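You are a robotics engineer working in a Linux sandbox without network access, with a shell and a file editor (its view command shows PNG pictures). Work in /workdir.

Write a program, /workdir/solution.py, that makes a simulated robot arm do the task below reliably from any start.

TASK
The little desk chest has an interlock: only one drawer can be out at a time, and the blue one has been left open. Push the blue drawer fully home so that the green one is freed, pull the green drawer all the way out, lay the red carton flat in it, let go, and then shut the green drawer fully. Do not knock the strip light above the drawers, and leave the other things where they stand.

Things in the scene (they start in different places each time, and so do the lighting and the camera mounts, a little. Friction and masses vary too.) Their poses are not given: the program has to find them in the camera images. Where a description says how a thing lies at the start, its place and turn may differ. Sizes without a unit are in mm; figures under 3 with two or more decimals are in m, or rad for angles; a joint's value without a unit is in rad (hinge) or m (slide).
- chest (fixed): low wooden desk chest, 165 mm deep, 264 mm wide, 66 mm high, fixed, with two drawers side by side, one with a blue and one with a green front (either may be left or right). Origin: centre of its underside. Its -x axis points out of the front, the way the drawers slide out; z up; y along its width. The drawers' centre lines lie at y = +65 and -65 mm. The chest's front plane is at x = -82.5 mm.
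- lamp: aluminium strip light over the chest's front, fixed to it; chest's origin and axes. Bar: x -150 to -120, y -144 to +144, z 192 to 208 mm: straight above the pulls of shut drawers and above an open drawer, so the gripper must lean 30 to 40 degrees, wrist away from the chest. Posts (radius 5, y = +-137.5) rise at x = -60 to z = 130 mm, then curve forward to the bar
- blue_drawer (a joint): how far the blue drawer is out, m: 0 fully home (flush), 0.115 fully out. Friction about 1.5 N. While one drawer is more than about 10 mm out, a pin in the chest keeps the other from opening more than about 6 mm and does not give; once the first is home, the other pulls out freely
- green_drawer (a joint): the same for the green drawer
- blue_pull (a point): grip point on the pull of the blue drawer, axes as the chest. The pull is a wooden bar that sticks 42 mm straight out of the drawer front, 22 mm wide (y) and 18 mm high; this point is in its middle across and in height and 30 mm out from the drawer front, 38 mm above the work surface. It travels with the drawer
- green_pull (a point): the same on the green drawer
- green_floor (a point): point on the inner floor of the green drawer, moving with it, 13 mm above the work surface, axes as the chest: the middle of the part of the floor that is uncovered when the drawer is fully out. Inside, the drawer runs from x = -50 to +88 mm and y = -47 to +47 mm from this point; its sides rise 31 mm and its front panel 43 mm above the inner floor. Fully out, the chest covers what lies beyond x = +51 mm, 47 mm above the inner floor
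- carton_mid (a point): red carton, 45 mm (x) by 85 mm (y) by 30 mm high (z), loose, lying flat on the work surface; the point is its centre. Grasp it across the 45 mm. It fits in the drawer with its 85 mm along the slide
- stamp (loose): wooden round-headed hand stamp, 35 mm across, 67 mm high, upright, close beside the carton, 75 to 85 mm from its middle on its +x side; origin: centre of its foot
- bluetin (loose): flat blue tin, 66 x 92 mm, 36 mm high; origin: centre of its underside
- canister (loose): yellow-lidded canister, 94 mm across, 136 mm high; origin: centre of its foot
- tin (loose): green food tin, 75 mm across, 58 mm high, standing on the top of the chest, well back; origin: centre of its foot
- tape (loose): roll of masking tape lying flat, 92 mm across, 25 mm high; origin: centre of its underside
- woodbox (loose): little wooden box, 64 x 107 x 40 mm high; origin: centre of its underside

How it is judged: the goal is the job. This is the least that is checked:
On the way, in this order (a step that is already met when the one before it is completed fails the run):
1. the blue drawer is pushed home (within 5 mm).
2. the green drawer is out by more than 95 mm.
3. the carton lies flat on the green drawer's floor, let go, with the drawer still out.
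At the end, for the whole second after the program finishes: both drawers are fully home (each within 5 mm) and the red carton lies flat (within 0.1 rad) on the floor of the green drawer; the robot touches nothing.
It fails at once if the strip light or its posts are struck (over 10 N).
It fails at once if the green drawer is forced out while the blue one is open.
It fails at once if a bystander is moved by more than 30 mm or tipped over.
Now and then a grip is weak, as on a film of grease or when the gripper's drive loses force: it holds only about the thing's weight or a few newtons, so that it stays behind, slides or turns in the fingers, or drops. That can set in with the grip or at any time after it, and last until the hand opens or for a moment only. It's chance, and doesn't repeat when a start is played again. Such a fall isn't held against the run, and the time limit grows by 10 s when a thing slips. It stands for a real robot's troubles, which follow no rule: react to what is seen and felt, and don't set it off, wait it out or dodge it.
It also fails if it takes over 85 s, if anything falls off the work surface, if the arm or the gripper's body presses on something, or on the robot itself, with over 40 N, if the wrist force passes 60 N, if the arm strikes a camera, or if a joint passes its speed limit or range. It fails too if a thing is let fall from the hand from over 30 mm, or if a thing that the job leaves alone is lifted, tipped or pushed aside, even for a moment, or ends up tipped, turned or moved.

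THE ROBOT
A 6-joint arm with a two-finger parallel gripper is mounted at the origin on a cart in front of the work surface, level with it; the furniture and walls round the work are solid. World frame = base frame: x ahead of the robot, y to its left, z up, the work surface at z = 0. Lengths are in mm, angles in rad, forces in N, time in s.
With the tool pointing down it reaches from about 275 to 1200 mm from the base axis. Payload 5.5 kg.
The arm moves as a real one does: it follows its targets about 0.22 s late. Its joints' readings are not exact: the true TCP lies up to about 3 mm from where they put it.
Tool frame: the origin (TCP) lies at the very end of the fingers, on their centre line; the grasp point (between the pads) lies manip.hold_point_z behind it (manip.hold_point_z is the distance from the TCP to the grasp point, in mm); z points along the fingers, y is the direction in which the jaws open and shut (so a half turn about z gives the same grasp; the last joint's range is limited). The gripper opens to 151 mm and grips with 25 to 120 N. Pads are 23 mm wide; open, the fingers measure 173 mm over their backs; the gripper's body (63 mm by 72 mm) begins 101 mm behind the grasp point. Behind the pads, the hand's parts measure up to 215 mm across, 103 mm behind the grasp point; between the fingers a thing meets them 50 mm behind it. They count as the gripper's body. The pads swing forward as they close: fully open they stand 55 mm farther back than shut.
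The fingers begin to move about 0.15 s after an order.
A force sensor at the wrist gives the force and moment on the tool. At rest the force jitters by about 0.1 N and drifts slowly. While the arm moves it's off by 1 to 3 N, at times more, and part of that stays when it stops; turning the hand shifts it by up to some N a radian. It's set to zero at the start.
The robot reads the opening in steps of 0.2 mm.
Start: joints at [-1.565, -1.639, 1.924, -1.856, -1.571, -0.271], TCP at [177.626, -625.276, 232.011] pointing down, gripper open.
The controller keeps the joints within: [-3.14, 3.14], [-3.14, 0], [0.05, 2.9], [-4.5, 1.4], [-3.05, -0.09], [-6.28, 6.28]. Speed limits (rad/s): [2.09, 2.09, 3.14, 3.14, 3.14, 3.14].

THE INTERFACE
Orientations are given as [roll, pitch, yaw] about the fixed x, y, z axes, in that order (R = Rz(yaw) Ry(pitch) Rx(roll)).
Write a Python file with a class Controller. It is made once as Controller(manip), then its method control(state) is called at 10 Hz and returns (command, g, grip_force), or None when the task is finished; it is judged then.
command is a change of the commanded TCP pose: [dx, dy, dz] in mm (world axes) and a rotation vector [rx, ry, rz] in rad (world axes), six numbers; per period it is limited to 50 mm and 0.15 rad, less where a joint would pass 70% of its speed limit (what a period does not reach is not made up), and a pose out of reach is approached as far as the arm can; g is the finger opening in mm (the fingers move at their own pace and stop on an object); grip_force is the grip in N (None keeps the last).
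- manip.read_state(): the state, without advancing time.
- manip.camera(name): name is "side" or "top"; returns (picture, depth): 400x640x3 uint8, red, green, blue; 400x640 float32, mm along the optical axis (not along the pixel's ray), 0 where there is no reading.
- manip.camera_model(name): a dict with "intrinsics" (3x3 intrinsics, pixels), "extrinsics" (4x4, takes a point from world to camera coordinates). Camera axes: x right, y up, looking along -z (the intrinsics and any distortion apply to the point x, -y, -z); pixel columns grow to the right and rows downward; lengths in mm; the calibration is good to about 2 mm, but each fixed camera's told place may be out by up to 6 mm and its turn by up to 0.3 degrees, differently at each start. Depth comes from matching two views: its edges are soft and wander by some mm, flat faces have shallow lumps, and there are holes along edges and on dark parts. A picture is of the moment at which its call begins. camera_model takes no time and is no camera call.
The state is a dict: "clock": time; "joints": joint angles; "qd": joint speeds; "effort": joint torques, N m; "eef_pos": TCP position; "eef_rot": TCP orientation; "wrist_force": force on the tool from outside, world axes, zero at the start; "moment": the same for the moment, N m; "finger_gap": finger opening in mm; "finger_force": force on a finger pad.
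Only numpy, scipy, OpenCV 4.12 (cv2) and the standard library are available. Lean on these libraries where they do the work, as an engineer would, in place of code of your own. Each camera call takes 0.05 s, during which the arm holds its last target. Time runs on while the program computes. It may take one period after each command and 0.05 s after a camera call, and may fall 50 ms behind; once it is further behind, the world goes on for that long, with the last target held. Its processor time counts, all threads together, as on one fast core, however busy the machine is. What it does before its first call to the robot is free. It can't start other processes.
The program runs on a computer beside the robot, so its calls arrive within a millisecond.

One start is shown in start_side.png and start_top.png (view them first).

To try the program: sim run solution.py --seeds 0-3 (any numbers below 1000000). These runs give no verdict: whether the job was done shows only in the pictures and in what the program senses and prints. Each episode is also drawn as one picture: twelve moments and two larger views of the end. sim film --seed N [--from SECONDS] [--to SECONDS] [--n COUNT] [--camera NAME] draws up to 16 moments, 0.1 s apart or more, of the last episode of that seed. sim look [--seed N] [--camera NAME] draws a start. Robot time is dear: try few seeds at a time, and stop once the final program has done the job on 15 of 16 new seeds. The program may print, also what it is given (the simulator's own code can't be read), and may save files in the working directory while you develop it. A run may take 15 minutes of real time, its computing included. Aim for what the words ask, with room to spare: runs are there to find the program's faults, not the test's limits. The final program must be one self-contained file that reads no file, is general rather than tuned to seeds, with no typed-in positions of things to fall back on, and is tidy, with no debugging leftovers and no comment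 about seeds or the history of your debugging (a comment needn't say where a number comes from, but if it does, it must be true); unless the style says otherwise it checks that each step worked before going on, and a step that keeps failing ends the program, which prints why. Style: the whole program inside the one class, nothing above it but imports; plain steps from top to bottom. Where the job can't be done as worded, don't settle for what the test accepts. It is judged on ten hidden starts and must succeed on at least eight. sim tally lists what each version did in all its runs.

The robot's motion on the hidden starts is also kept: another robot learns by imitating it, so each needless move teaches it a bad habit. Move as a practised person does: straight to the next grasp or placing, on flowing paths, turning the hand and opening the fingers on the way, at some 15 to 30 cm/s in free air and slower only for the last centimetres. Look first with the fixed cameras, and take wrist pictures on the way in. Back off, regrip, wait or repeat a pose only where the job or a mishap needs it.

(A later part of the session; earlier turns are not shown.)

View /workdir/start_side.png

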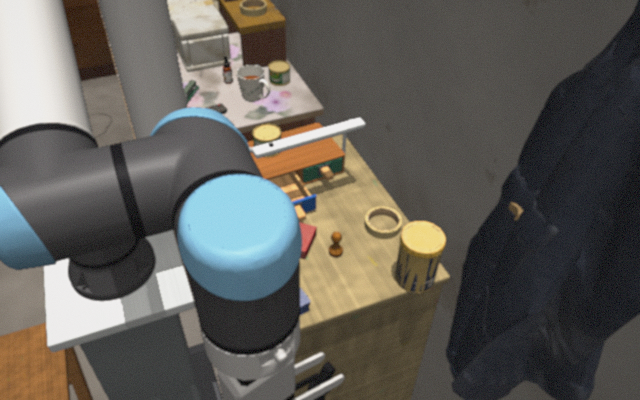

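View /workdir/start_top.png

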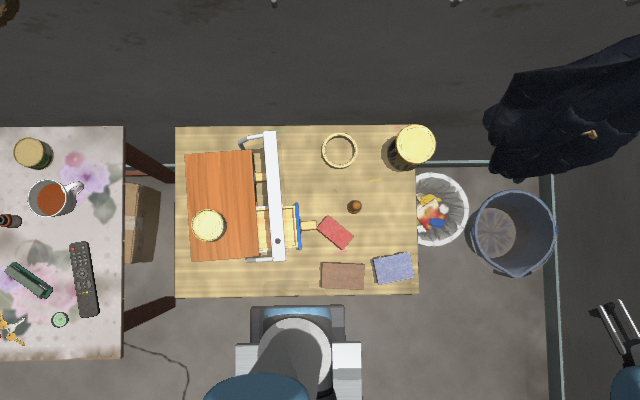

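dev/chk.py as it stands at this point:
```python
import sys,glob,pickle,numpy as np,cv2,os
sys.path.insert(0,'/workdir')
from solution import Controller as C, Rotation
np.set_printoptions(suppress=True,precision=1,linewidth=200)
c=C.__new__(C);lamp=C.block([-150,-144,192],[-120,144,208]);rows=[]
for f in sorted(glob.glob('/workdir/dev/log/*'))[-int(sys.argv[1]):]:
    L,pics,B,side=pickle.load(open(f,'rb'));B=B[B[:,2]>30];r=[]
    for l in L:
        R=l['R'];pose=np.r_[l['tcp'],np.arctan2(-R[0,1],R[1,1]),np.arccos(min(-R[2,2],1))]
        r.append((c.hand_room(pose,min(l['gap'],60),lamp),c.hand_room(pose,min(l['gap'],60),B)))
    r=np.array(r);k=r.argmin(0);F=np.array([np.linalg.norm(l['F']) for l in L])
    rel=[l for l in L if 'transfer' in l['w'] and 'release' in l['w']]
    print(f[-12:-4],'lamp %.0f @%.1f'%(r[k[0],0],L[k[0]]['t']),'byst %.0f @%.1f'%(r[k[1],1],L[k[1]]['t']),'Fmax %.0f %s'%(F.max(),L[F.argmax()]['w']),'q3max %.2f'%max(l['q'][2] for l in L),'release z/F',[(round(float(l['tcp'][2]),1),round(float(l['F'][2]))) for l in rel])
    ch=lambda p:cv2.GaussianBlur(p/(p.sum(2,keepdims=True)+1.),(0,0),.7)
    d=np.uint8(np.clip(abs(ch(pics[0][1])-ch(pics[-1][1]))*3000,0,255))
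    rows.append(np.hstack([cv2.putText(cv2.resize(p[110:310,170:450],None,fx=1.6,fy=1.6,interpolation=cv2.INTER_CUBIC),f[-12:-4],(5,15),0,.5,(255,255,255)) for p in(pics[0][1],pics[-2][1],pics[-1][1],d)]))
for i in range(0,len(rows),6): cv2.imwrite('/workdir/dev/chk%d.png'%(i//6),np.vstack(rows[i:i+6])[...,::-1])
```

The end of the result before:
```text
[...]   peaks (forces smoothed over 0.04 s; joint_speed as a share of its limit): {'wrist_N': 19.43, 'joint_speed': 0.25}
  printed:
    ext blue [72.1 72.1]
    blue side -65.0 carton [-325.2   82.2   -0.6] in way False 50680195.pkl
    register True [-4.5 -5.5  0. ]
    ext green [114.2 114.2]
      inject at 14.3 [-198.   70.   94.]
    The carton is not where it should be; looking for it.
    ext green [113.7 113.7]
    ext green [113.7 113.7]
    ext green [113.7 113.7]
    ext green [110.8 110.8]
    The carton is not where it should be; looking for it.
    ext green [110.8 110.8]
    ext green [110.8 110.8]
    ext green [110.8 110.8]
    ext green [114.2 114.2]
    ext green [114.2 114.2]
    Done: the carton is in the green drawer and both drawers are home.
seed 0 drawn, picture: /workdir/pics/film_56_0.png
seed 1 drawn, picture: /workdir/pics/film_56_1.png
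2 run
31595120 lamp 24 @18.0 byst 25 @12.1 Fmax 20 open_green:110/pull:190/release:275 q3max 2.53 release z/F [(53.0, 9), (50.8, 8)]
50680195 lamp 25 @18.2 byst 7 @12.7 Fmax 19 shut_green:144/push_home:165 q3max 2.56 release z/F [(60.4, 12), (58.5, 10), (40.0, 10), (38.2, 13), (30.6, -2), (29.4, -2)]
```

```bash
cd /workdir; cat solution.py; awk 'length>125' solution.py | wc -l
```

```bash
cd /workdir; python3 dev/mk.py; sim run dev/dbg.py --seeds 100-109 | grep -v -e drawn -e printed; python3 dev/chk.py 12
```

```text
import itertools
from collections import deque

import cv2
import numpy as np
from scipy.ndimage import map_coordinates
from scipy.optimize import minimize
from scipy.spatial.transform import Rotation


class Controller:
    """Shuts the blue drawer, opens the green one, lays the carton in it and shuts it.

    Everything is worked out in the chest's frame, in mm and rad. A hand pose is (x, y, z, heading,
    lean): the TCP, the direction the fingers point in seen from above, and their angle from the
    vertical. The steps are generators that yield one command per control period.
    """

    PERIOD = 0.1
    FAST, CARRY, LIFT = 260, 200, 170       # mm/s in free air
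    BRISK, GENTLE, CREEP = 150, 100, 10     # mm/s: at the chest, closing in, feeling for a stop
    TURN_RATE = 1.0                         # rad/s
    LEAN, LEAST_LEAN = np.radians([39, 30])  # to keep the hand clear of the strip light
    GRIP = 25                               # N
    STIFFNESS = 10                          # N/mm, of the hand against the chest
    GIVE = 0.012                            # mm/N a period, sideways while pulling
    ROOM = 7                                # mm wanted between the hand and a bystander
    TRIES = 4

    FRONT, TRAVEL = -82.5, 115              # the chest's front plane; a drawer's stroke
    FLOOR, PANEL_TOP = 13, 56               # heights of a drawer's inner floor and of its front panel
    BED = -132.5                            # x of the carton's middle in the open drawer
    PULL_Z, CARTON_Z, CARRY_Z = 36, 14, 94  # TCP heights: at a pull, at the carton, travelling
    PULL_GAP, CARTON_GAP = 40, 58           # finger openings around a pull and around the carton
    TIP_LEAD = 6                            # TCP ahead of the carton's middle when it is held
    HUES = {"blue": (222, 24), "green": (150, 35), "red": (0, 14), "wood": (27, 11)}

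    def __init__(self, manip):
        self.manip = manip
        self.green_opened = False
        self.steps = self.run()

    def control(self, state):
        self.state = state
        try:
            return next(self.steps, None)
        except RuntimeError as reason:
            print("Stopped:", reason)
            return None

    # ------------------------------------------------------------------ the job

    def run(self):
        self.survey()
        yield from self.shut_blue()
        if self.carton_in_the_way():
            yield from self.set_carton_aside()
        yield from self.open_green()
        yield from self.load_carton()
        yield from self.shut_green()
        print("Done: the carton is in the green drawer and both drawers are home.")

    def survey(self):
        """Finds the chest, the open drawer, the carton and the bystanders before the arm moves."""
        self.mount_camera()
        self.look()
        self.find_chest()
        self.level_heights()
        self.find_open_side()
        self.blue_out = self.extension("blue")[1]
        if not self.find_carton():
            raise RuntimeError("the red carton is not in view")
        self.find_bystanders()

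        self.sent = self.state["eef_pos"], Rotation.from_euler("xyz", self.state["eef_rot"])
        jaws = self.sent[1].apply([0, 1, 0]) @ self.axes
        self.pose = np.r_[self.tcp(), np.arctan2(-jaws[0], jaws[1]), 0]
        self.recent = deque([self.in_world(self.pose)] * 4, maxlen=4)
        self.gap = self.state["finger_gap"]

    def shut_blue(self):
        start = self.push_start("blue", self.blue_out)
        yield from self.move(start + [-45, 0, 83, 0, 0], self.FAST)
        yield from self.move(start + [-15, 0, 43, 0, 0], self.BRISK)
        for _ in range(self.TRIES):
            if self.register_hand():
                break
            yield from self.hold(4)
        else:
            raise RuntimeError("the fingertips cannot be made out in the top picture")
        yield from self.move(start, self.GENTLE)
        yield from self.push_home("blue")

    def set_carton_aside(self):
        for _ in range(self.TRIES):
            spot = self.free_spot()
            if (yield from self.transfer(spot, 0, self.hop_height(spot))):
                return
            yield from self.recover_carton()
            if not self.carton_in_the_way():
                return
        raise RuntimeError("the carton could not be moved out of the green drawer's way")

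    def open_green(self, nearest=0, farthest=0):
        """Pulls the green drawer, now out by between the two distances, to its end stop."""
        reach, self.green_opened = self.pull_reach(), True
        for _ in range(self.TRIES):
            if nearest < reach - 4:
                yield from self.pull(nearest, farthest, reach)
                self.look()
                nearest, farthest = self.extension("green")
            if reach - 4 <= nearest < self.TRAVEL - 4:
                yield from self.hook(nearest)
                self.look()
                nearest, farthest = self.extension("green")
            if nearest >= self.TRAVEL - 4:
                self.find_carton()
                return
            print("The green drawer is not fully out; taking hold of it again.")
        raise RuntimeError("the green drawer does not come fully out")

    def load_carton(self):
        for _ in range(self.TRIES):
            if self.carton_lean() < self.LEAST_LEAN:
                yield from self.set_carton_aside()
            if (yield from self.transfer([self.BED, self.side["green"], 0], self.FLOOR, self.CARRY_Z)):
                yield from self.go_before_green(self.TRAVEL)
                self.look()
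                if self.carton_in_drawer():
                    return
            yield from self.recover_carton()
            nearest, farthest = self.extension("green")
            if self.carton_in_drawer():
                yield from self.go_before_green(farthest)
                return
            if nearest < self.TRAVEL - 4:
                if self.carton_in_the_way():
                    yield from self.set_carton_aside()
                yield from self.open_green(nearest, farthest)
        raise RuntimeError("the carton could not be laid in the green drawer")

    def shut_green(self):
        yield from self.push_home("green")
        yield from self.arrive(self.pose + [-20, 0, 40, 0, 0], self.BRISK, 5)
        self.look()
        if self.red_points().size or any(self.panel(colour).size for colour in self.side):
            raise RuntimeError("the last picture shows the carton or a drawer still outside the chest")

    # ------------------------------------------------------------------ working the drawers

    def go_before_green(self, out):
        start = self.push_start("green", out)
        yield from self.move(start + [-13, 0, 43, 0, 0], self.CARRY)
        yield from self.move(start, self.GENTLE)

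    def push_home(self, colour):
        """Pushes a drawer's front with the fingertips until its stop is felt, and backs off."""
        home = self.pose.copy()
        home[0] = self.FRONT - 1 - 12 * np.cos(self.LEAN) + self.setback(self.gap) * np.sin(self.LEAN)
        rest = self.force()
        touched = (yield from self.move(home - [7, 0, 0, 0, 0], 120, lambda: self.felt(rest, 0, -15))) or \
                  (yield from self.move(home + [9, 0, 0, 0, 0], self.CREEP, lambda: self.felt(rest, 0, -6)))
        miss = self.tcp()[0] - home[0]
        yield from self.move(home + [miss - 62, 0, 12, 0, 0], self.BRISK)
        if not touched or abs(miss) > 5:
            raise RuntimeError(f"the {colour} drawer's stop was not felt where it should be ({miss:+.0f} mm)")
        self.origin = self.origin + self.axes[:, 0] * miss

    def pull(self, nearest, farthest, reach):
        """Grips the green pull and draws it out to reach, giving way sideways to follow the slide."""
        def lost():
            self.origin = self.origin + self.axes[:, 1] * self.GIVE * (self.force() - rest)[1]
            return not self.holds(22)

        entry = self.at_pull(farthest) + [-51, 0, 12, 0, 0]
        self.gap = self.PULL_GAP
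        if self.pose[2] > self.PANEL_TOP:
            yield from self.move(entry + [-15, 0, 36, 0, 0], self.FAST)
        if abs(self.pose[1] - entry[1]) > 5 or self.pose[2] > self.PANEL_TOP:
            yield from self.move(entry, self.BRISK)
        yield from self.arrive(self.at_pull((nearest + farthest) / 2), self.GENTLE, 5)
        rest = self.force()
        if (yield from self.grasp(22)):
            self.origin = self.origin + self.axes[:, 1] * (self.force() - rest)[1] / self.STIFFNESS
            if reach < self.TRAVEL:
                yield from self.arrive(self.at_pull(reach), self.BRISK, 2, lost)
            elif not (yield from self.move(self.at_pull(reach - 6), self.BRISK, lambda: lost() or self.felt(rest, 0, 20))):
                yield from self.move(self.at_pull(reach + 9), self.CREEP, lambda: lost() or self.felt(rest, 0, 6))
        yield from self.release(self.PULL_GAP)

    def hook(self, out):
        """Draws the green drawer the last of the way from inside, where something crowds its pull."""
        inside = self.at_pull(out) + [66, 0, 6, 0, 0]
        end = inside - [self.TRAVEL - out + 20, 0, 0, 0, 0]
        yield from self.rise()
        yield from self.move(inside + [0, 0, 40, 0, 0], self.BRISK)
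        yield from self.arrive(inside, self.GENTLE, 15)
        rest = self.force()
        yield from self.move(end + [10, 0, 0, 0, 0], 70, lambda: self.felt(rest, 0, 8))
        yield from self.move(end - [10, 0, 0, 0, 0], self.CREEP, lambda: self.felt(rest, 0, 7))
        yield from self.move(self.pose + [8, 0, 10, 0, 0], self.GENTLE)

    # ------------------------------------------------------------------ moving the carton

    def transfer(self, spot, floor, height):
        """Picks the carton up and lays it at spot (x, y, heading). False if it slips on the way."""
        def above(pose, z=height):
            return [*pose[:2], max(z, pose[2] + 25), *pose[3:]]

        def lost():
            return not self.holds(45)

        lean = self.carton_lean()
        pick, place = self.carton_grasp(self.carton, self.carton_floor, lean), self.carton_grasp(spot, floor + 1.5, lean)
        yield from self.rise()
        self.gap = self.CARTON_GAP
        yield from self.move(above(pick, self.CARRY_Z), self.FAST)
        rest = self.force()
        if (yield from self.arrive(pick, 120, 4, lambda: self.felt(rest, 2, 10))) or not (yield from self.grasp(45)):
            return False
        if (yield from self.move(above(pick), self.LIFT, lost)) or (yield from self.move(above(place), self.CARRY, lost)):
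            return False
        yield from self.lower(place, 25 if self.carton_floor else self.GENTLE)
        if lost():
            return False
        yield from self.release(self.CARTON_GAP)
        self.carton, self.carton_floor = np.array(spot, float), 0
        yield from self.rise()
        return True

    def lower(self, pose, speed):
        """Lowers the carton until it is down or touches; with care if the grip turns out to be slack."""
        def stop():
            return not self.holds(45) or self.felt(rest, 2, 5)

        def slack():
            return self.state["finger_force"] < 0.4 * self.GRIP

        rest = self.force()
        if (yield from self.arrive(pose, speed, 3, lambda: stop() or slack())) and not stop():
            yield from self.hold(4)
            yield from self.arrive(pose, 20, 3, stop)

    def recover_carton(self):
        """Draws the hand back until the camera shows where the carton has ended up."""
        print("The carton is not where it should be; looking for it.")
        self.gap = self.CARTON_GAP
        yield from self.rise()
        for height in (120, 170, 200):
            x, y = self.pose[:2]
            yield from self.arrive([min(x - 100, -250), np.clip(y, -40, 65), height, 0, self.LEAN], self.FAST, 15)
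            self.look()
            if self.carton_in_drawer() or self.find_carton(fallen=True):
                return
        raise RuntimeError("the carton is not to be seen lying so that it can be picked up")

    # ------------------------------------------------------------------ hand and arm

    def rise(self):
        if self.pose[2] < self.CARRY_Z - 6:
            yield from self.move([*self.pose[:2], self.CARRY_Z - 5, *self.pose[3:]], self.LIFT)

    def grasp(self, width):
        self.gap = width - 14
        for _ in range(10):
            yield from self.hold(1)
            if self.state["finger_force"] > 0.6 * self.GRIP or self.state["finger_gap"] < width - 8:
                break
        return self.holds(width)

    def release(self, gap):
        self.gap = gap
        for _ in range(10):
            yield from self.hold(1)
            if self.state["finger_gap"] > gap - 10:
                break

    def holds(self, width):
        return abs(self.state["finger_gap"] - width) < 4

    def move(self, goal, speed, until=None):
        """Leads the target to goal without stopping there. True if until() cut the move short."""
        start, goal = self.pose, np.array(goal, float)
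        time = max(np.linalg.norm((goal - start)[:3]) / speed, np.linalg.norm((goal - start)[3:]) / self.TURN_RATE)
        for pose in np.linspace(start, goal, max(round(time / self.PERIOD), 1) + 1)[1:]:
            if until and until():
                self.pose = np.r_[self.tcp(), self.pose[3:]]
                self.recent.extend(np.r_[self.state["eef_pos"], old[3:]] for old in list(self.recent))
                return True
            self.pose = pose
            yield self.command()
        return False

    def hold(self, periods):
        for _ in range(periods):
            yield self.command()

    def arrive(self, goal, speed, within, until=None):
        """As move, but goes on until the lagging arm is within so many mm of goal."""
        for _ in range(20):
            if (yield from self.move(goal, speed, until)):
                return True
            if np.linalg.norm(self.tcp() - self.pose[:3]) < within:
                return False
        raise RuntimeError("the arm does not reach its target")

    def command(self):
        """Sends the mean of the latest targets, which rounds off corners and changes of speed."""
        self.recent.append(self.in_world(self.pose))
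        mean = np.mean(self.recent, axis=0)
        step, rotation = mean[:3] - self.sent[0], self.hand(*mean[3:])
        step /= max(np.linalg.norm(step) / 40, 1)
        change = np.r_[step, (rotation * self.sent[1].inv()).as_rotvec()]
        self.sent = self.sent[0] + step, rotation
        return change, self.gap, self.GRIP

    def in_world(self, pose):
        yaw = np.arctan2(self.axes[1, 0], self.axes[0, 0])
        return np.r_[self.origin + self.axes @ pose[:3], pose[3] + yaw, pose[4]]

    def tcp(self):
        return (self.state["eef_pos"] - self.origin) @ self.axes

    def force(self):
        return self.state["wrist_force"] @ self.axes
< truncated lines 326-383 >
...RONT, y + 60, self.PANEL_TOP]),
                          self.block([front - 42, y - 11, 29], [front, y + 11, 47])])

    @staticmethod
    def block(low, high):
        ticks = [np.linspace(a, b, int((b - a) / 12) + 2) for a, b in zip(low, high)]
        return np.array(list(itertools.product(*ticks)))

    def carton_in_the_way(self):
        sweep = self.green_sweep()
        carton = self.block([-42.5, -22.5, 0], [42.5, 22.5, 30]) @ self.turn(self.carton[2]).T + [*self.carton[:2], 0]
        return min(self.carton_room(self.carton, sweep), self.hand_room(self.at_pull(self.TRAVEL), self.PULL_GAP, carton),
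                   self.hand_room(self.carton_grasp(self.carton, 0, self.LEAN), self.CARTON_GAP, sweep)) < 4

    def carton_lean(self):
        """The usual lean, unless the carton lies so that only a more upright hand can get at it."""
        high = np.vstack([self.block([-150, -144, 192], [-120, 144, 208]), self.bystanders[self.bystanders[:, 2] > 90]])
        low = self.bystanders[self.bystanders[:, 2] > 22]
        options = []
        for lean in np.radians([39, 33, 20, 10, 0]):
            pose = self.carton_grasp(self.carton, self.carton_floor, lean)
            lifted = np.r_[pose[:2], self.CARRY_Z, pose[3:]]
            wrist = self.origin + self.axes @ (pose[:3] + self.hand(*pose[3:]).apply([0, 0, -400]))
            if np.hypot(*wrist[:2]) > 300 and min(self.hand_room(p, self.CARTON_GAP, high) for p in (pose, lifted)) > self.ROOM:
                options.append((lean >= self.LEAST_LEAN, min(self.hand_room(pose, self.CARTON_GAP, low), self.ROOM), lean))
        if not options:
            raise RuntimeError("the carton lies where the hand cannot get at it")
        return max(options)[2]

    def hop_height(self, spot):
        """How high to carry the carton to spot: just off the work surface if nothing stands between."""
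        clear = not self.green_opened and all(
            min(self.carton_room(between, self.bystanders),
                self.hand_room(self.carton_grasp(between, 25, self.LEAN), 45, self.bystanders)) > self.ROOM
            for between in np.linspace(self.carton, spot, 8)[1:])
        return self.CARTON_Z + 30 if clear else self.CARRY_Z

    def free_spot(self):
        """The nearest place, square to the chest and clear of the green drawer, to put the carton."""
        y = self.side["blue"]
        points = np.vstack([self.bystanders, self.green_sweep(), self.block([-124.5, y - 11, 29], [self.FRONT, y + 11, 47])])
        spots = self.block([-400, -120, 0], [-180, 120, 0])[::2]
        best, most = None, 3
        for spot in spots[np.argsort(np.linalg.norm(spots[:, :2] - self.carton[:2], axis=1))]:
            room = self.carton_room(spot, points)
            if room > most:
                room = min(room, self.hand_room(self.carton_grasp(spot, 0, self.LEAN), self.CARTON_GAP, points))
            if room > most:
                best, most = spot, room
            if most > 14:
                break
        if best is None:
            raise RuntimeError("there is no free place to set the carton aside")
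        return best

    # ------------------------------------------------------------------ seeing

    def mount_camera(self):
        model = self.manip.camera_model("top")
        self.lens, mount = np.array(model["intrinsics"]), np.linalg.inv(model["extrinsics"])
        self.eye, self.eye_axes, self.level = mount[:3, 3], mount[:3, :3], 0
        v, u = np.indices((400, 640))
        self.rays = np.dstack([(u - self.lens[0, 2]) / self.lens[0, 0], (self.lens[1, 2] - v) / self.lens[1, 1],
                               -np.ones(u.shape)]) @ self.eye_axes.T

    def look(self):
        """Takes a top picture. Places come from colour edges at known heights, as depth is rough."""
        self.seen = self.manip.read_state()
        self.picture, depth = self.manip.camera("top")
        self.height = np.where(depth > 0, self.eye[2] + self.rays[..., 2] * depth - self.level, np.nan)
        self.hue, self.sat, self.val = cv2.split(cv2.cvtColor(np.float32(self.picture) / 255, cv2.COLOR_RGB2HSV))

    def coloured(self, colour, saturation=0.33):
        hue, spread = self.HUES[colour]
        return (abs((self.hue - hue + 180) % 360 - 180) < spread) & (self.sat > saturation) & (self.val > 0.1)

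    def at_height(self, rays, z):
        return self.eye + rays * ((z - self.eye[2]) / rays[..., 2])[..., None]

    def sample(self, image, points):
        x, y, z = np.moveaxis((points - self.eye) @ self.eye_axes, -1, 0)
        pixels = [self.lens[1, 2] + self.lens[1, 1] * y / z, self.lens[0, 2] - self.lens[0, 0] * x / z]
        return map_coordinates(image, pixels, order=1)

    @staticmethod
    def patches(mask, bridge=1):
        """The mask's largest patches, taking parts up to bridge pixels apart as one."""
        mask = cv2.morphologyEx(np.uint8(mask), cv2.MORPH_OPEN, np.ones((3, 3)))
        _, labels = cv2.connectedComponents(cv2.dilate(mask, np.ones((bridge, bridge))))
        labels *= mask
        return [labels == label for label in 1 + np.argsort(-np.bincount(labels.ravel())[1:])[:5]]

    def rectangle(self, patch, z):
        """Centre, direction, length and width of a patch that lies at height z."""
        centre, size, angle = cv2.minAreaRect(np.float32(self.at_height(self.rays[patch], z)[:, :2]))
        return np.array([*centre, 0]), np.radians(angle + 90 * (size[0] < size[1])), max(size), min(size)

    def find_chest(self):
        """Fits the edges of the chest's top and of the strip light, and moves the camera into that frame."""
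        for patch in self.patches(self.coloured("wood", 0.42) & (abs(self.height - 66) < 25)):
            centre, yaw, length, width = self.rectangle(patch, 66)
            if abs(length - 264) < 25 and abs(width - 165) < 25:
                break
        else:
            raise RuntimeError("the chest is not in view")
        bar = np.linspace([-135, -120, 208], [-135, 120, 208], 25)
        yaw = min(yaw - np.pi / 2, yaw + np.pi / 2,
                  key=lambda a: np.median(self.sample(self.sat, centre + bar @ self.turn(a).T)))

        # Each edge: its two ends, and the direction in which the colour gets more saturated.
        edges = [([82.5, -125, 66], [82.5, 125, 66], [-1, 0, 0]),
                 ([-45, 132, 66], [78, 132, 66], [0, -1, 0]),
                 ([-45, -132, 66], [78, -132, 66], [0, 1, 0]),
                 ([-120, -125, 208], [-120, 125, 208], [1, 0, 0]),
                 ([-150, -125, 200], [-150, 125, 200], [-1, 0, 0])]
        probes = np.array([np.vstack([np.linspace(a, b, 40) + step * np.array(across) for a, b, across in edges])
                           for step in (-2.5, 2.5)])
        soft = cv2.GaussianBlur(self.sat, (0, 0), 1)

        def contrast(place, shifts=np.zeros((1, 3))):
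            points = probes @ self.turn(place[2] / 150).T + [place[0], place[1], 0]
            pale, rich = self.sample(soft, points[:, None] + shifts[:, None])
            return rich - pale

        # The turn is counted in mm along a 150 mm arm, so that all three unknowns are on one scale.
        shifts = np.array(list(itertools.product(range(-24, 25, 3), range(-24, 25, 3), [0])))
        turns = yaw * 150 + np.arange(-12, 13, 4)
        scores = np.array([contrast([*centre[:2], arc], shifts).sum(axis=1) for arc in turns])
        best_turn, best_shift = np.unravel_index(scores.argmax(), scores.shape)
        guess = np.r_[(centre + shifts[best_shift])[:2], turns[best_turn]]
        x, y, arc = minimize(lambda place: -contrast(place).sum(), guess, method="Nelder-Mead",
                             options={"initial_simplex": guess + 2 * np.eye(4, 3), "xatol": 0.05}).x
        if contrast([x, y, arc]).reshape(len(edges), -1).mean(axis=1).min() < 0.04:
            raise RuntimeError("the chest's edges cannot be made out")
        self.origin, self.axes = np.array([x, y, 0]), self.turn(arc / 150)
        self.eye, self.eye_axes = (self.eye - self.origin) @ self.axes, self.axes.T @ self.eye_axes
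        self.rays = self.rays @ self.axes

    def level_heights(self):
        """Fits a plane to the work surface in front of the chest, and measures heights from that."""
        p = self.at_height(self.rays, 0)
        p[..., 2] = 1
        self.before_chest = (p[..., 0] > -560) & (p[..., 0] < self.FRONT) & (abs(p[..., 1]) < 300)
        heights = self.height[self.before_chest]
        plane = np.zeros(3)
        for band in (18, 12, 9):
            near = abs(heights - p[self.before_chest] @ plane) < band
            plane = np.linalg.lstsq(p[self.before_chest][near], heights[near])[0]
        self.level = p @ plane
        self.height = self.height - self.level

    def panel(self, colour):
        """Points on the top edge of a drawer's front, if that is out of the chest and in view."""
        p = self.at_height(self.rays[self.coloured(colour)], self.PANEL_TOP)
        p = p[(p[:, 0] > self.FRONT - self.TRAVEL - 6) & (p[:, 0] < self.FRONT - 6) & (abs(p[:, 1]) < 125)]
        return p if len(p) > 25 else p[:0]

    def find_open_side(self):
        panel = self.panel("blue")
        if panel.size:
            y = 65 * np.sign(np.median(panel[:, 1]))
        else:                               # the front is under the strip light, but its pull sticks out
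            heights = np.nan_to_num(self.height).clip(0, 47)
            y = max(65, -65, key=lambda y: self.sample(heights, self.block([-180, y - 8, 47], [-150, y + 8, 47])).mean())
        self.side = {"blue": y, "green": -y}

    def extension(self, colour):
        """The least and the most a drawer may be out; they differ when the strip light hides its front."""
        panel = self.panel(colour)
        if panel.size:
            out = self.FRONT - panel[:, 0].mean() + 3.7
            return out, out
        edges = np.array([[-120, self.side[colour], 208], [-150, self.side[colour], 200]])
        nearest, farthest = self.FRONT - self.at_height(edges - self.eye, self.PANEL_TOP)[:, 0]
        return nearest + 4, farthest + 4

    def find_carton(self, fallen=False):
        """Updates the carton's place. A fallen one may also lie on the drawer or partly under the strip light."""
        red = self.coloured("red") & self.before_chest & ~(self.height < -40)
        for patch in self.patches(red, bridge=25 if fallen else 1):
            top = np.median(np.nan_to_num(self.height[patch], nan=30))
            floor = np.clip(top - 30, 40, self.PANEL_TOP) if fallen and top > 48 else 0
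            centre, heading, length, width = self.rectangle(patch, floor + 22)
            cut = fallen and length < 79 and self.at_height(self.rays[patch], floor + 30)[:, 0].max() > -155
            if cut and length < 60 and abs(np.sin(heading)) > 0.7:
                heading, length, width = heading + np.pi / 2, width, length
            # Of the two ways to point along it, the one with the wrist away from the chest.
            heading = (heading + 1.9) % np.pi - 1.9
            if cut:
                centre, length = centre + self.turn(heading)[:, 0] * (85 - length) / 2, 85
            if 79 < length < (98 if floor else 92) and 40 < width < (60 if floor else 53) and (floor or abs(top - 30) < 12):
                self.carton, self.carton_floor = np.r_[centre[:2], heading], floor
                return True
        return False

    def red_points(self):
        """Points on the carton's top, taken to be at the height it has in the drawer."""
        red = cv2.morphologyEx(np.uint8(self.coloured("red")), cv2.MORPH_OPEN, np.ones((3, 3))) > 0
        p = self.at_height(self.rays[red], self.FLOOR + 30)
        return p[(p[:, 0] > -260) & (p[:, 0] < self.FRONT) & (abs(p[:, 1] - self.side["green"]) < 100)]

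    def carton_in_drawer(self):
        """Whether the carton is seen within the green drawer's walls, broad side up and no higher than they are."""
        p = self.red_points()
        if len(p) < 40:
            return False
        inner_front = self.FRONT - self.extension("green")[1] + 14
        near_end = p[p[:, 0] < p[:, 0].min() + 18]
        top = np.median(self.sample(np.nan_to_num(self.height), near_end))
        return (p[:, 0].min() > inner_front - 3 and abs(p[:, 1] - self.side["green"]).max() < 50
                and np.ptp(p[:, 1]) > 38 and top < self.FLOOR + 42)

    def find_bystanders(self):
        """Points filling all that stands in front of the chest but the carton, and marking the table's edge."""
        known = np.isfinite(self.height)
        height = cv2.GaussianBlur(np.where(known, self.height, 0), (0, 0), 1.2)
        share = cv2.GaussianBlur(np.float64(known), (0, 0), 1.2)
        height = np.where(share > 0.5, height / share.clip(0.5), 0)
        taken = ((height > 9) | (height < -30))[::2, ::2]
        tops = cv2.dilate(height, np.ones((3, 3)))[::2, ::2]
        p = self.at_height(self.rays[::2, ::2][taken], tops[taken].clip(15))
        p = p[(p[:, 0] > -520) & (p[:, 0] < -180) & (abs(p[:, 1]) < 300) & (p[:, 2] < 450)]
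        x, y = p[:, 0] - self.FRONT + self.blue_out, abs(p[:, 1] - self.side["blue"])
        drawer = ((x > -14) & (y < 74)) | ((x > -56) & (y < 28))
        carton = (abs((p - [*self.carton[:2], 0]) @ self.turn(self.carton[2]))[:, :2] < [53, 33]).all(axis=1)
        p = p[~drawer & ~carton]
        self.bystanders = np.vstack([p, p[(p[:, 2] > 35) & (p[:, 2] < 150)] * [1, 1, 0.4]])

    def register_hand(self):
        """Matches the dark fingertips in a top picture, which takes out the camera's mounting error."""
        self.look()
        tcp = (self.seen["eef_pos"] - self.origin) @ self.axes
        tool = self.axes.T @ Rotation.from_euler("xyz", self.seen["eef_rot"]).as_matrix()
        gap, cell, size, search = self.seen["finger_gap"], 0.5, 100, 36

        def outline(length):
            image = np.zeros((2 * size + 1,) * 2, np.uint8)
            for side in (1, -1):
                tip = -self.setback(gap)
                corners = np.array(list(itertools.product([-12, 12], [side * gap / 2, side * (gap / 2 + 11)], [tip, tip - length])))
                flat = self.at_height(tcp + corners @ tool.T - self.eye, tcp[2]) - tcp
                cv2.fillConvexPoly(image, cv2.convexHull(np.int32(np.round(flat[:, :2] / cell + size))), 1)
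            return image

        inside = outline(8)
        around = cv2.dilate(inside, np.ones((17, 17))) & (1 - outline(40))
        template = np.float32(inside / inside.sum() - around / around.sum())
        x, y = np.meshgrid(*[np.arange(-size - search, size + search + 1) * cell] * 2)
        view = self.sample(np.float32(self.picture[..., 0]), tcp + np.dstack([x, y, 0 * x])).clip(0, 100)
        contrast, _, found, _ = cv2.minMaxLoc(cv2.matchTemplate(view, template, cv2.TM_CCORR))
        if contrast > -25 or abs(np.array(found) - search).max() == search:
            return False
        self.origin = self.origin - self.axes[:, :2] @ (np.array(found) - search) * cell
        return True
2
```

```text
seed 100: ran (5.95 s)
  peaks (forces smoothed over 0.04 s; joint_speed as a share of its limit): {'wrist_N': 1.08, 'joint_speed': 0.14}
    ext blue [114.4 114.4]
    blue side -65.0 carton [-295.2   62.3   -0.6] in way False 08108102.pkl
    register False [0. 0. 0.]
    register False [0. 0. 0.]
    register False [0. 0. 0.]
    register False [0. 0. 0.]
    Stopped: the fingertips cannot be made out in the top picture
seed 101: ran (26.05 s)
  peaks (forces smoothed over 0.04 s; joint_speed as a share of its limit): {'wrist_N': 19.67, 'joint_speed': 0.3}
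    ext blue [33.  67.1]
    blue side -65 carton [-264.6   36.4   -0.8] in way True 47810952.pkl
    register True [ 2.5 -1.   0. ]
      t=3.2 origin shift [ 2.5 -1.   0. ]
      t=6.0 origin shift [0.5 0.  0. ]
    ext green [115.3 115.3]
    ext green [115.3 115.3]
      t=23.9 origin shift [-0.5 -0.   0. ]
    Done: the carton is in the green drawer and both drawers are home.
seed 102: ran (25.22 s, 0.07 s of it while the program computed)
  peaks (forces smoothed over 0.04 s; joint_speed as a share of its limit): {'wrist_N': 17.95, 'joint_speed': 0.26}
    ext blue [89.7 89.7]
    blue side -65.0 carton [-260.5   52.9   -0.3] in way True 58249737.pkl
    register True [-1.5  5.   0. ]
      t=3.0 origin shift [-1.5  5.   0. ]
      t=5.9 origin shift [-0.5  0.   0. ]
      t=12.2 origin shift [ 0.  -0.4  0. ]
    ext green [114.9 114.9]
    ext green [114.9 114.9]
      t=23.1 origin shift [-0.3 -0.   0. ]
    Done: the carton is in the green drawer and both drawers are home.
seed 103: ran (22.35 s)
  peaks (forces smoothed over 0.04 s; joint_speed as a share of its limit): {'wrist_N': 14.9, 'joint_speed': 0.24}
    ext blue [112.3 112.3]
    blue side 65.0 carton [-3.363e+02  1.550e+02 -2.000e-01] in way False 91052491.pkl
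    register True [-8. -0.  0.]
      t=2.9 origin shift [-8. -0.  0.]
    ext green [114.7 114.7]
    ext green [114.7 114.7]
    Done: the carton is in the green drawer and both drawers are home.
seed 104: ran (23.57 s, 0.07 s of it while the program computed)
  peaks (forces smoothed over 0.04 s; joint_speed as a share of its limit): {'wrist_N': 17.21, 'joint_speed': 0.31}
    ext blue [105.5 105.5]
    blue side 65.0 carton [-268.9   36.3   -0.4] in way False 46089311.pkl
    register True [ 2.5 -8.   0. ]
      t=2.8 origin shift [ 2.5 -8.   0. ]
      t=8.0 origin shift [ 0.  -0.3  0. ]
    ext green [104.2 104.2]
    ext green [115. 115.]
    ext green [115. 115.]
    Done: the carton is in the green drawer and both drawers are home.
seed 105: ran (21.63 s, 0.08 s of it while the program computed)
  peaks (forces smoothed over 0.04 s; joint_speed as a share of its limit): {'wrist_N': 19.87, 'joint_speed': 0.2}
    ext blue [29.7 64. ]
    blue side -65 carton [-388.6  -10.4   -0.6] in way False 78959850.pkl
    register True [-5.5  2.   0. ]
      t=3.2 origin shift [-5.5  2.   0. ]
      t=5.7 origin shift [-1.3  0.   0. ]
      t=7.9 origin shift [0.  0.9 0. ]
    ext green [115.1 115.1]
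    ext green [115.1 115.1]
      t=19.5 origin shift [-1.  0.  0.]
    Done: the carton is in the green drawer and both drawers are home.
seed 106: ran (21.22 s, 0.07 s of it while the program computed)
  peaks (forces smoothed over 0.04 s; joint_speed as a share of its limit): {'wrist_N': 16.6, 'joint_speed': 0.3}
    ext blue [38.  71.9]
    blue side 65 carton [-336.1   14.7   -0.4] in way False 31850987.pkl
    register True [ 5. -4.  0.]
      t=2.7 origin shift [ 5. -4.  0.]
      t=5.5 origin shift [0.7 0.  0. ]
      t=7.7 origin shift [-0.   0.4  0. ]
    ext green [114.5 114.5]
    ext green [114.5 114.5]
      t=19.1 origin shift [ 0.5 -0.   0. ]
    Done: the carton is in the green drawer and both drawers are home.
seed 107: ran (21.75 s)
  peaks (forces smoothed over 0.04 s; joint_speed as a share of its limit): {'wrist_N': 16.48, 'joint_speed': 0.15}
    ext blue [68.6 68.6]
    blue side -65.0 carton [-369.7   20.6   -0.4] in way False 13024398.pkl
    register True [ 6.5 -1.5  0. ]
      t=3.1 origin shift [ 6.5 -1.5  0. ]
      t=8.0 origin shift [0.  0.7 0. ]
    ext green [115.5 115.5]
    ext green [115.5 115.5]
      t=19.6 origin shift [0.4 0.  0. ]
    Done: the carton is in the green drawer and both drawers are home.
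seed 108: ran (21.62 s, 0.07 s of it while the program computed)
  peaks (forces smoothed over 0.04 s; joint_speed as a share of its limit): {'wrist_N': 18.28, 'joint_speed': 0.37}
    ext blue [69.8 69.8]
    blue side -65.0 carton [-255.3  -41.2   -0.9] in way False 23251137.pkl
    register True [ 7.  -0.5  0. ]
      t=3.1 origin shift [ 7.  -0.5  0. ]
      t=5.7 origin shift [-1.1 -0.   0. ]
    ext green [115.4 115.4]
    ext green [115.4 115.4]
      t=19.5 origin shift [ 0.4 -0.   0. ]
    Done: the carton is in the green drawer and both drawers are home.
seed 109: ran (21.55 s)
  peaks (forces smoothed over 0.04 s; joint_speed as a share of its limit): {'wrist_N': 18.05, 'joint_speed': 0.19}
    ext blue [70.4 70.4]
    blue side -65.0 carton [-3.704e+02  5.260e+01 -3.000e-01] in way False 76111680.pkl
    register True [11.5 -5.   0. ]
      t=3.0 origin shift [11.5 -5.   0. ]
      t=5.6 origin shift [-1.1  0.   0. ]
      t=7.8 origin shift [-0.   0.7  0. ]
    ext green [115.9 115.9]
    ext green [115.8 115.8]
      t=19.4 origin shift [ 0.4 -0.   0. ]
    Done: the carton is in the green drawer and both drawers are home.
10 run
31595120 lamp 24 @18.0 byst 25 @12.1 Fmax 20 open_green:110/pull:190/release:275 q3max 2.53 release z/F [(53.0, 9), (50.8, 8)]
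50680195 lamp 25 @18.2 byst 7 @12.7 Fmax 19 shut_green:144/push_home:165 q3max 2.56 release z/F [(60.4, 12), (58.5, 10), (40.0, 10), (38.2, 13), (30.6, -2), (29.4, -2)]
58249737 lamp 28 @22.8 byst 8 @8.1 Fmax 18 shut_blue:92/push_home:164 q3max 2.45 release z/F [(17.5, -1), (16.3, -1), (30.6, -1), (29.4, -1)]
91052491 lamp 28 @19.9 byst 13 @12.8 Fmax 15 open_green:109/pull:189/release:274 q3max 2.38 release z/F [(30.6, -1), (29.4, -1)]
47810952 lamp 28 @5.7 byst 18 @8.3 Fmax 19 shut_blue:92/push_home:164 q3max 2.63 release z/F [(17.5, -1), (16.3, -1), (30.6, -1), (29.4, -1)]
08108102 lamp 108 @3.8 byst 42 @2.6 Fmax 2 shut_blue:83 q3max 2.12 release z/F []
46089311 lamp 28 @5.5 byst 11 @9.6 Fmax 16 load_carton:126/transfer:221 q3max 2.51 release z/F [(30.6, -2), (29.3, -2)]
78959850 lamp 29 @19.2 byst 18 @9.6 Fmax 20 shut_blue:92/push_home:164 q3max 2.56 release z/F [(30.6, -1), (29.4, -1)]
31850987 lamp 27 @5.2 byst 14 @11.9 Fmax 16 shut_green:143/push_home:164 q3max 2.44 release z/F [(30.6, -1), (29.4, -1)]
13024398 lamp 28 @19.3 byst 20 @12.2 Fmax 16 shut_green:143/push_home:164 q3max 2.44 release z/F [(30.6, -2), (29.4, -1)]
23251137 lamp 28 @14.5 byst 21 @12.5 Fmax 18 shut_green:143/push_home:164 q3max 2.59 release z/F [(30.6, -1), (29.4, -1)]
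76111680 lamp 28 @19.1 byst 17 @12.3 Fmax 18 shut_green:143/push_home:164 q3max 2.48 release z/F [(30.6, -2), (29.4, -2)]
```

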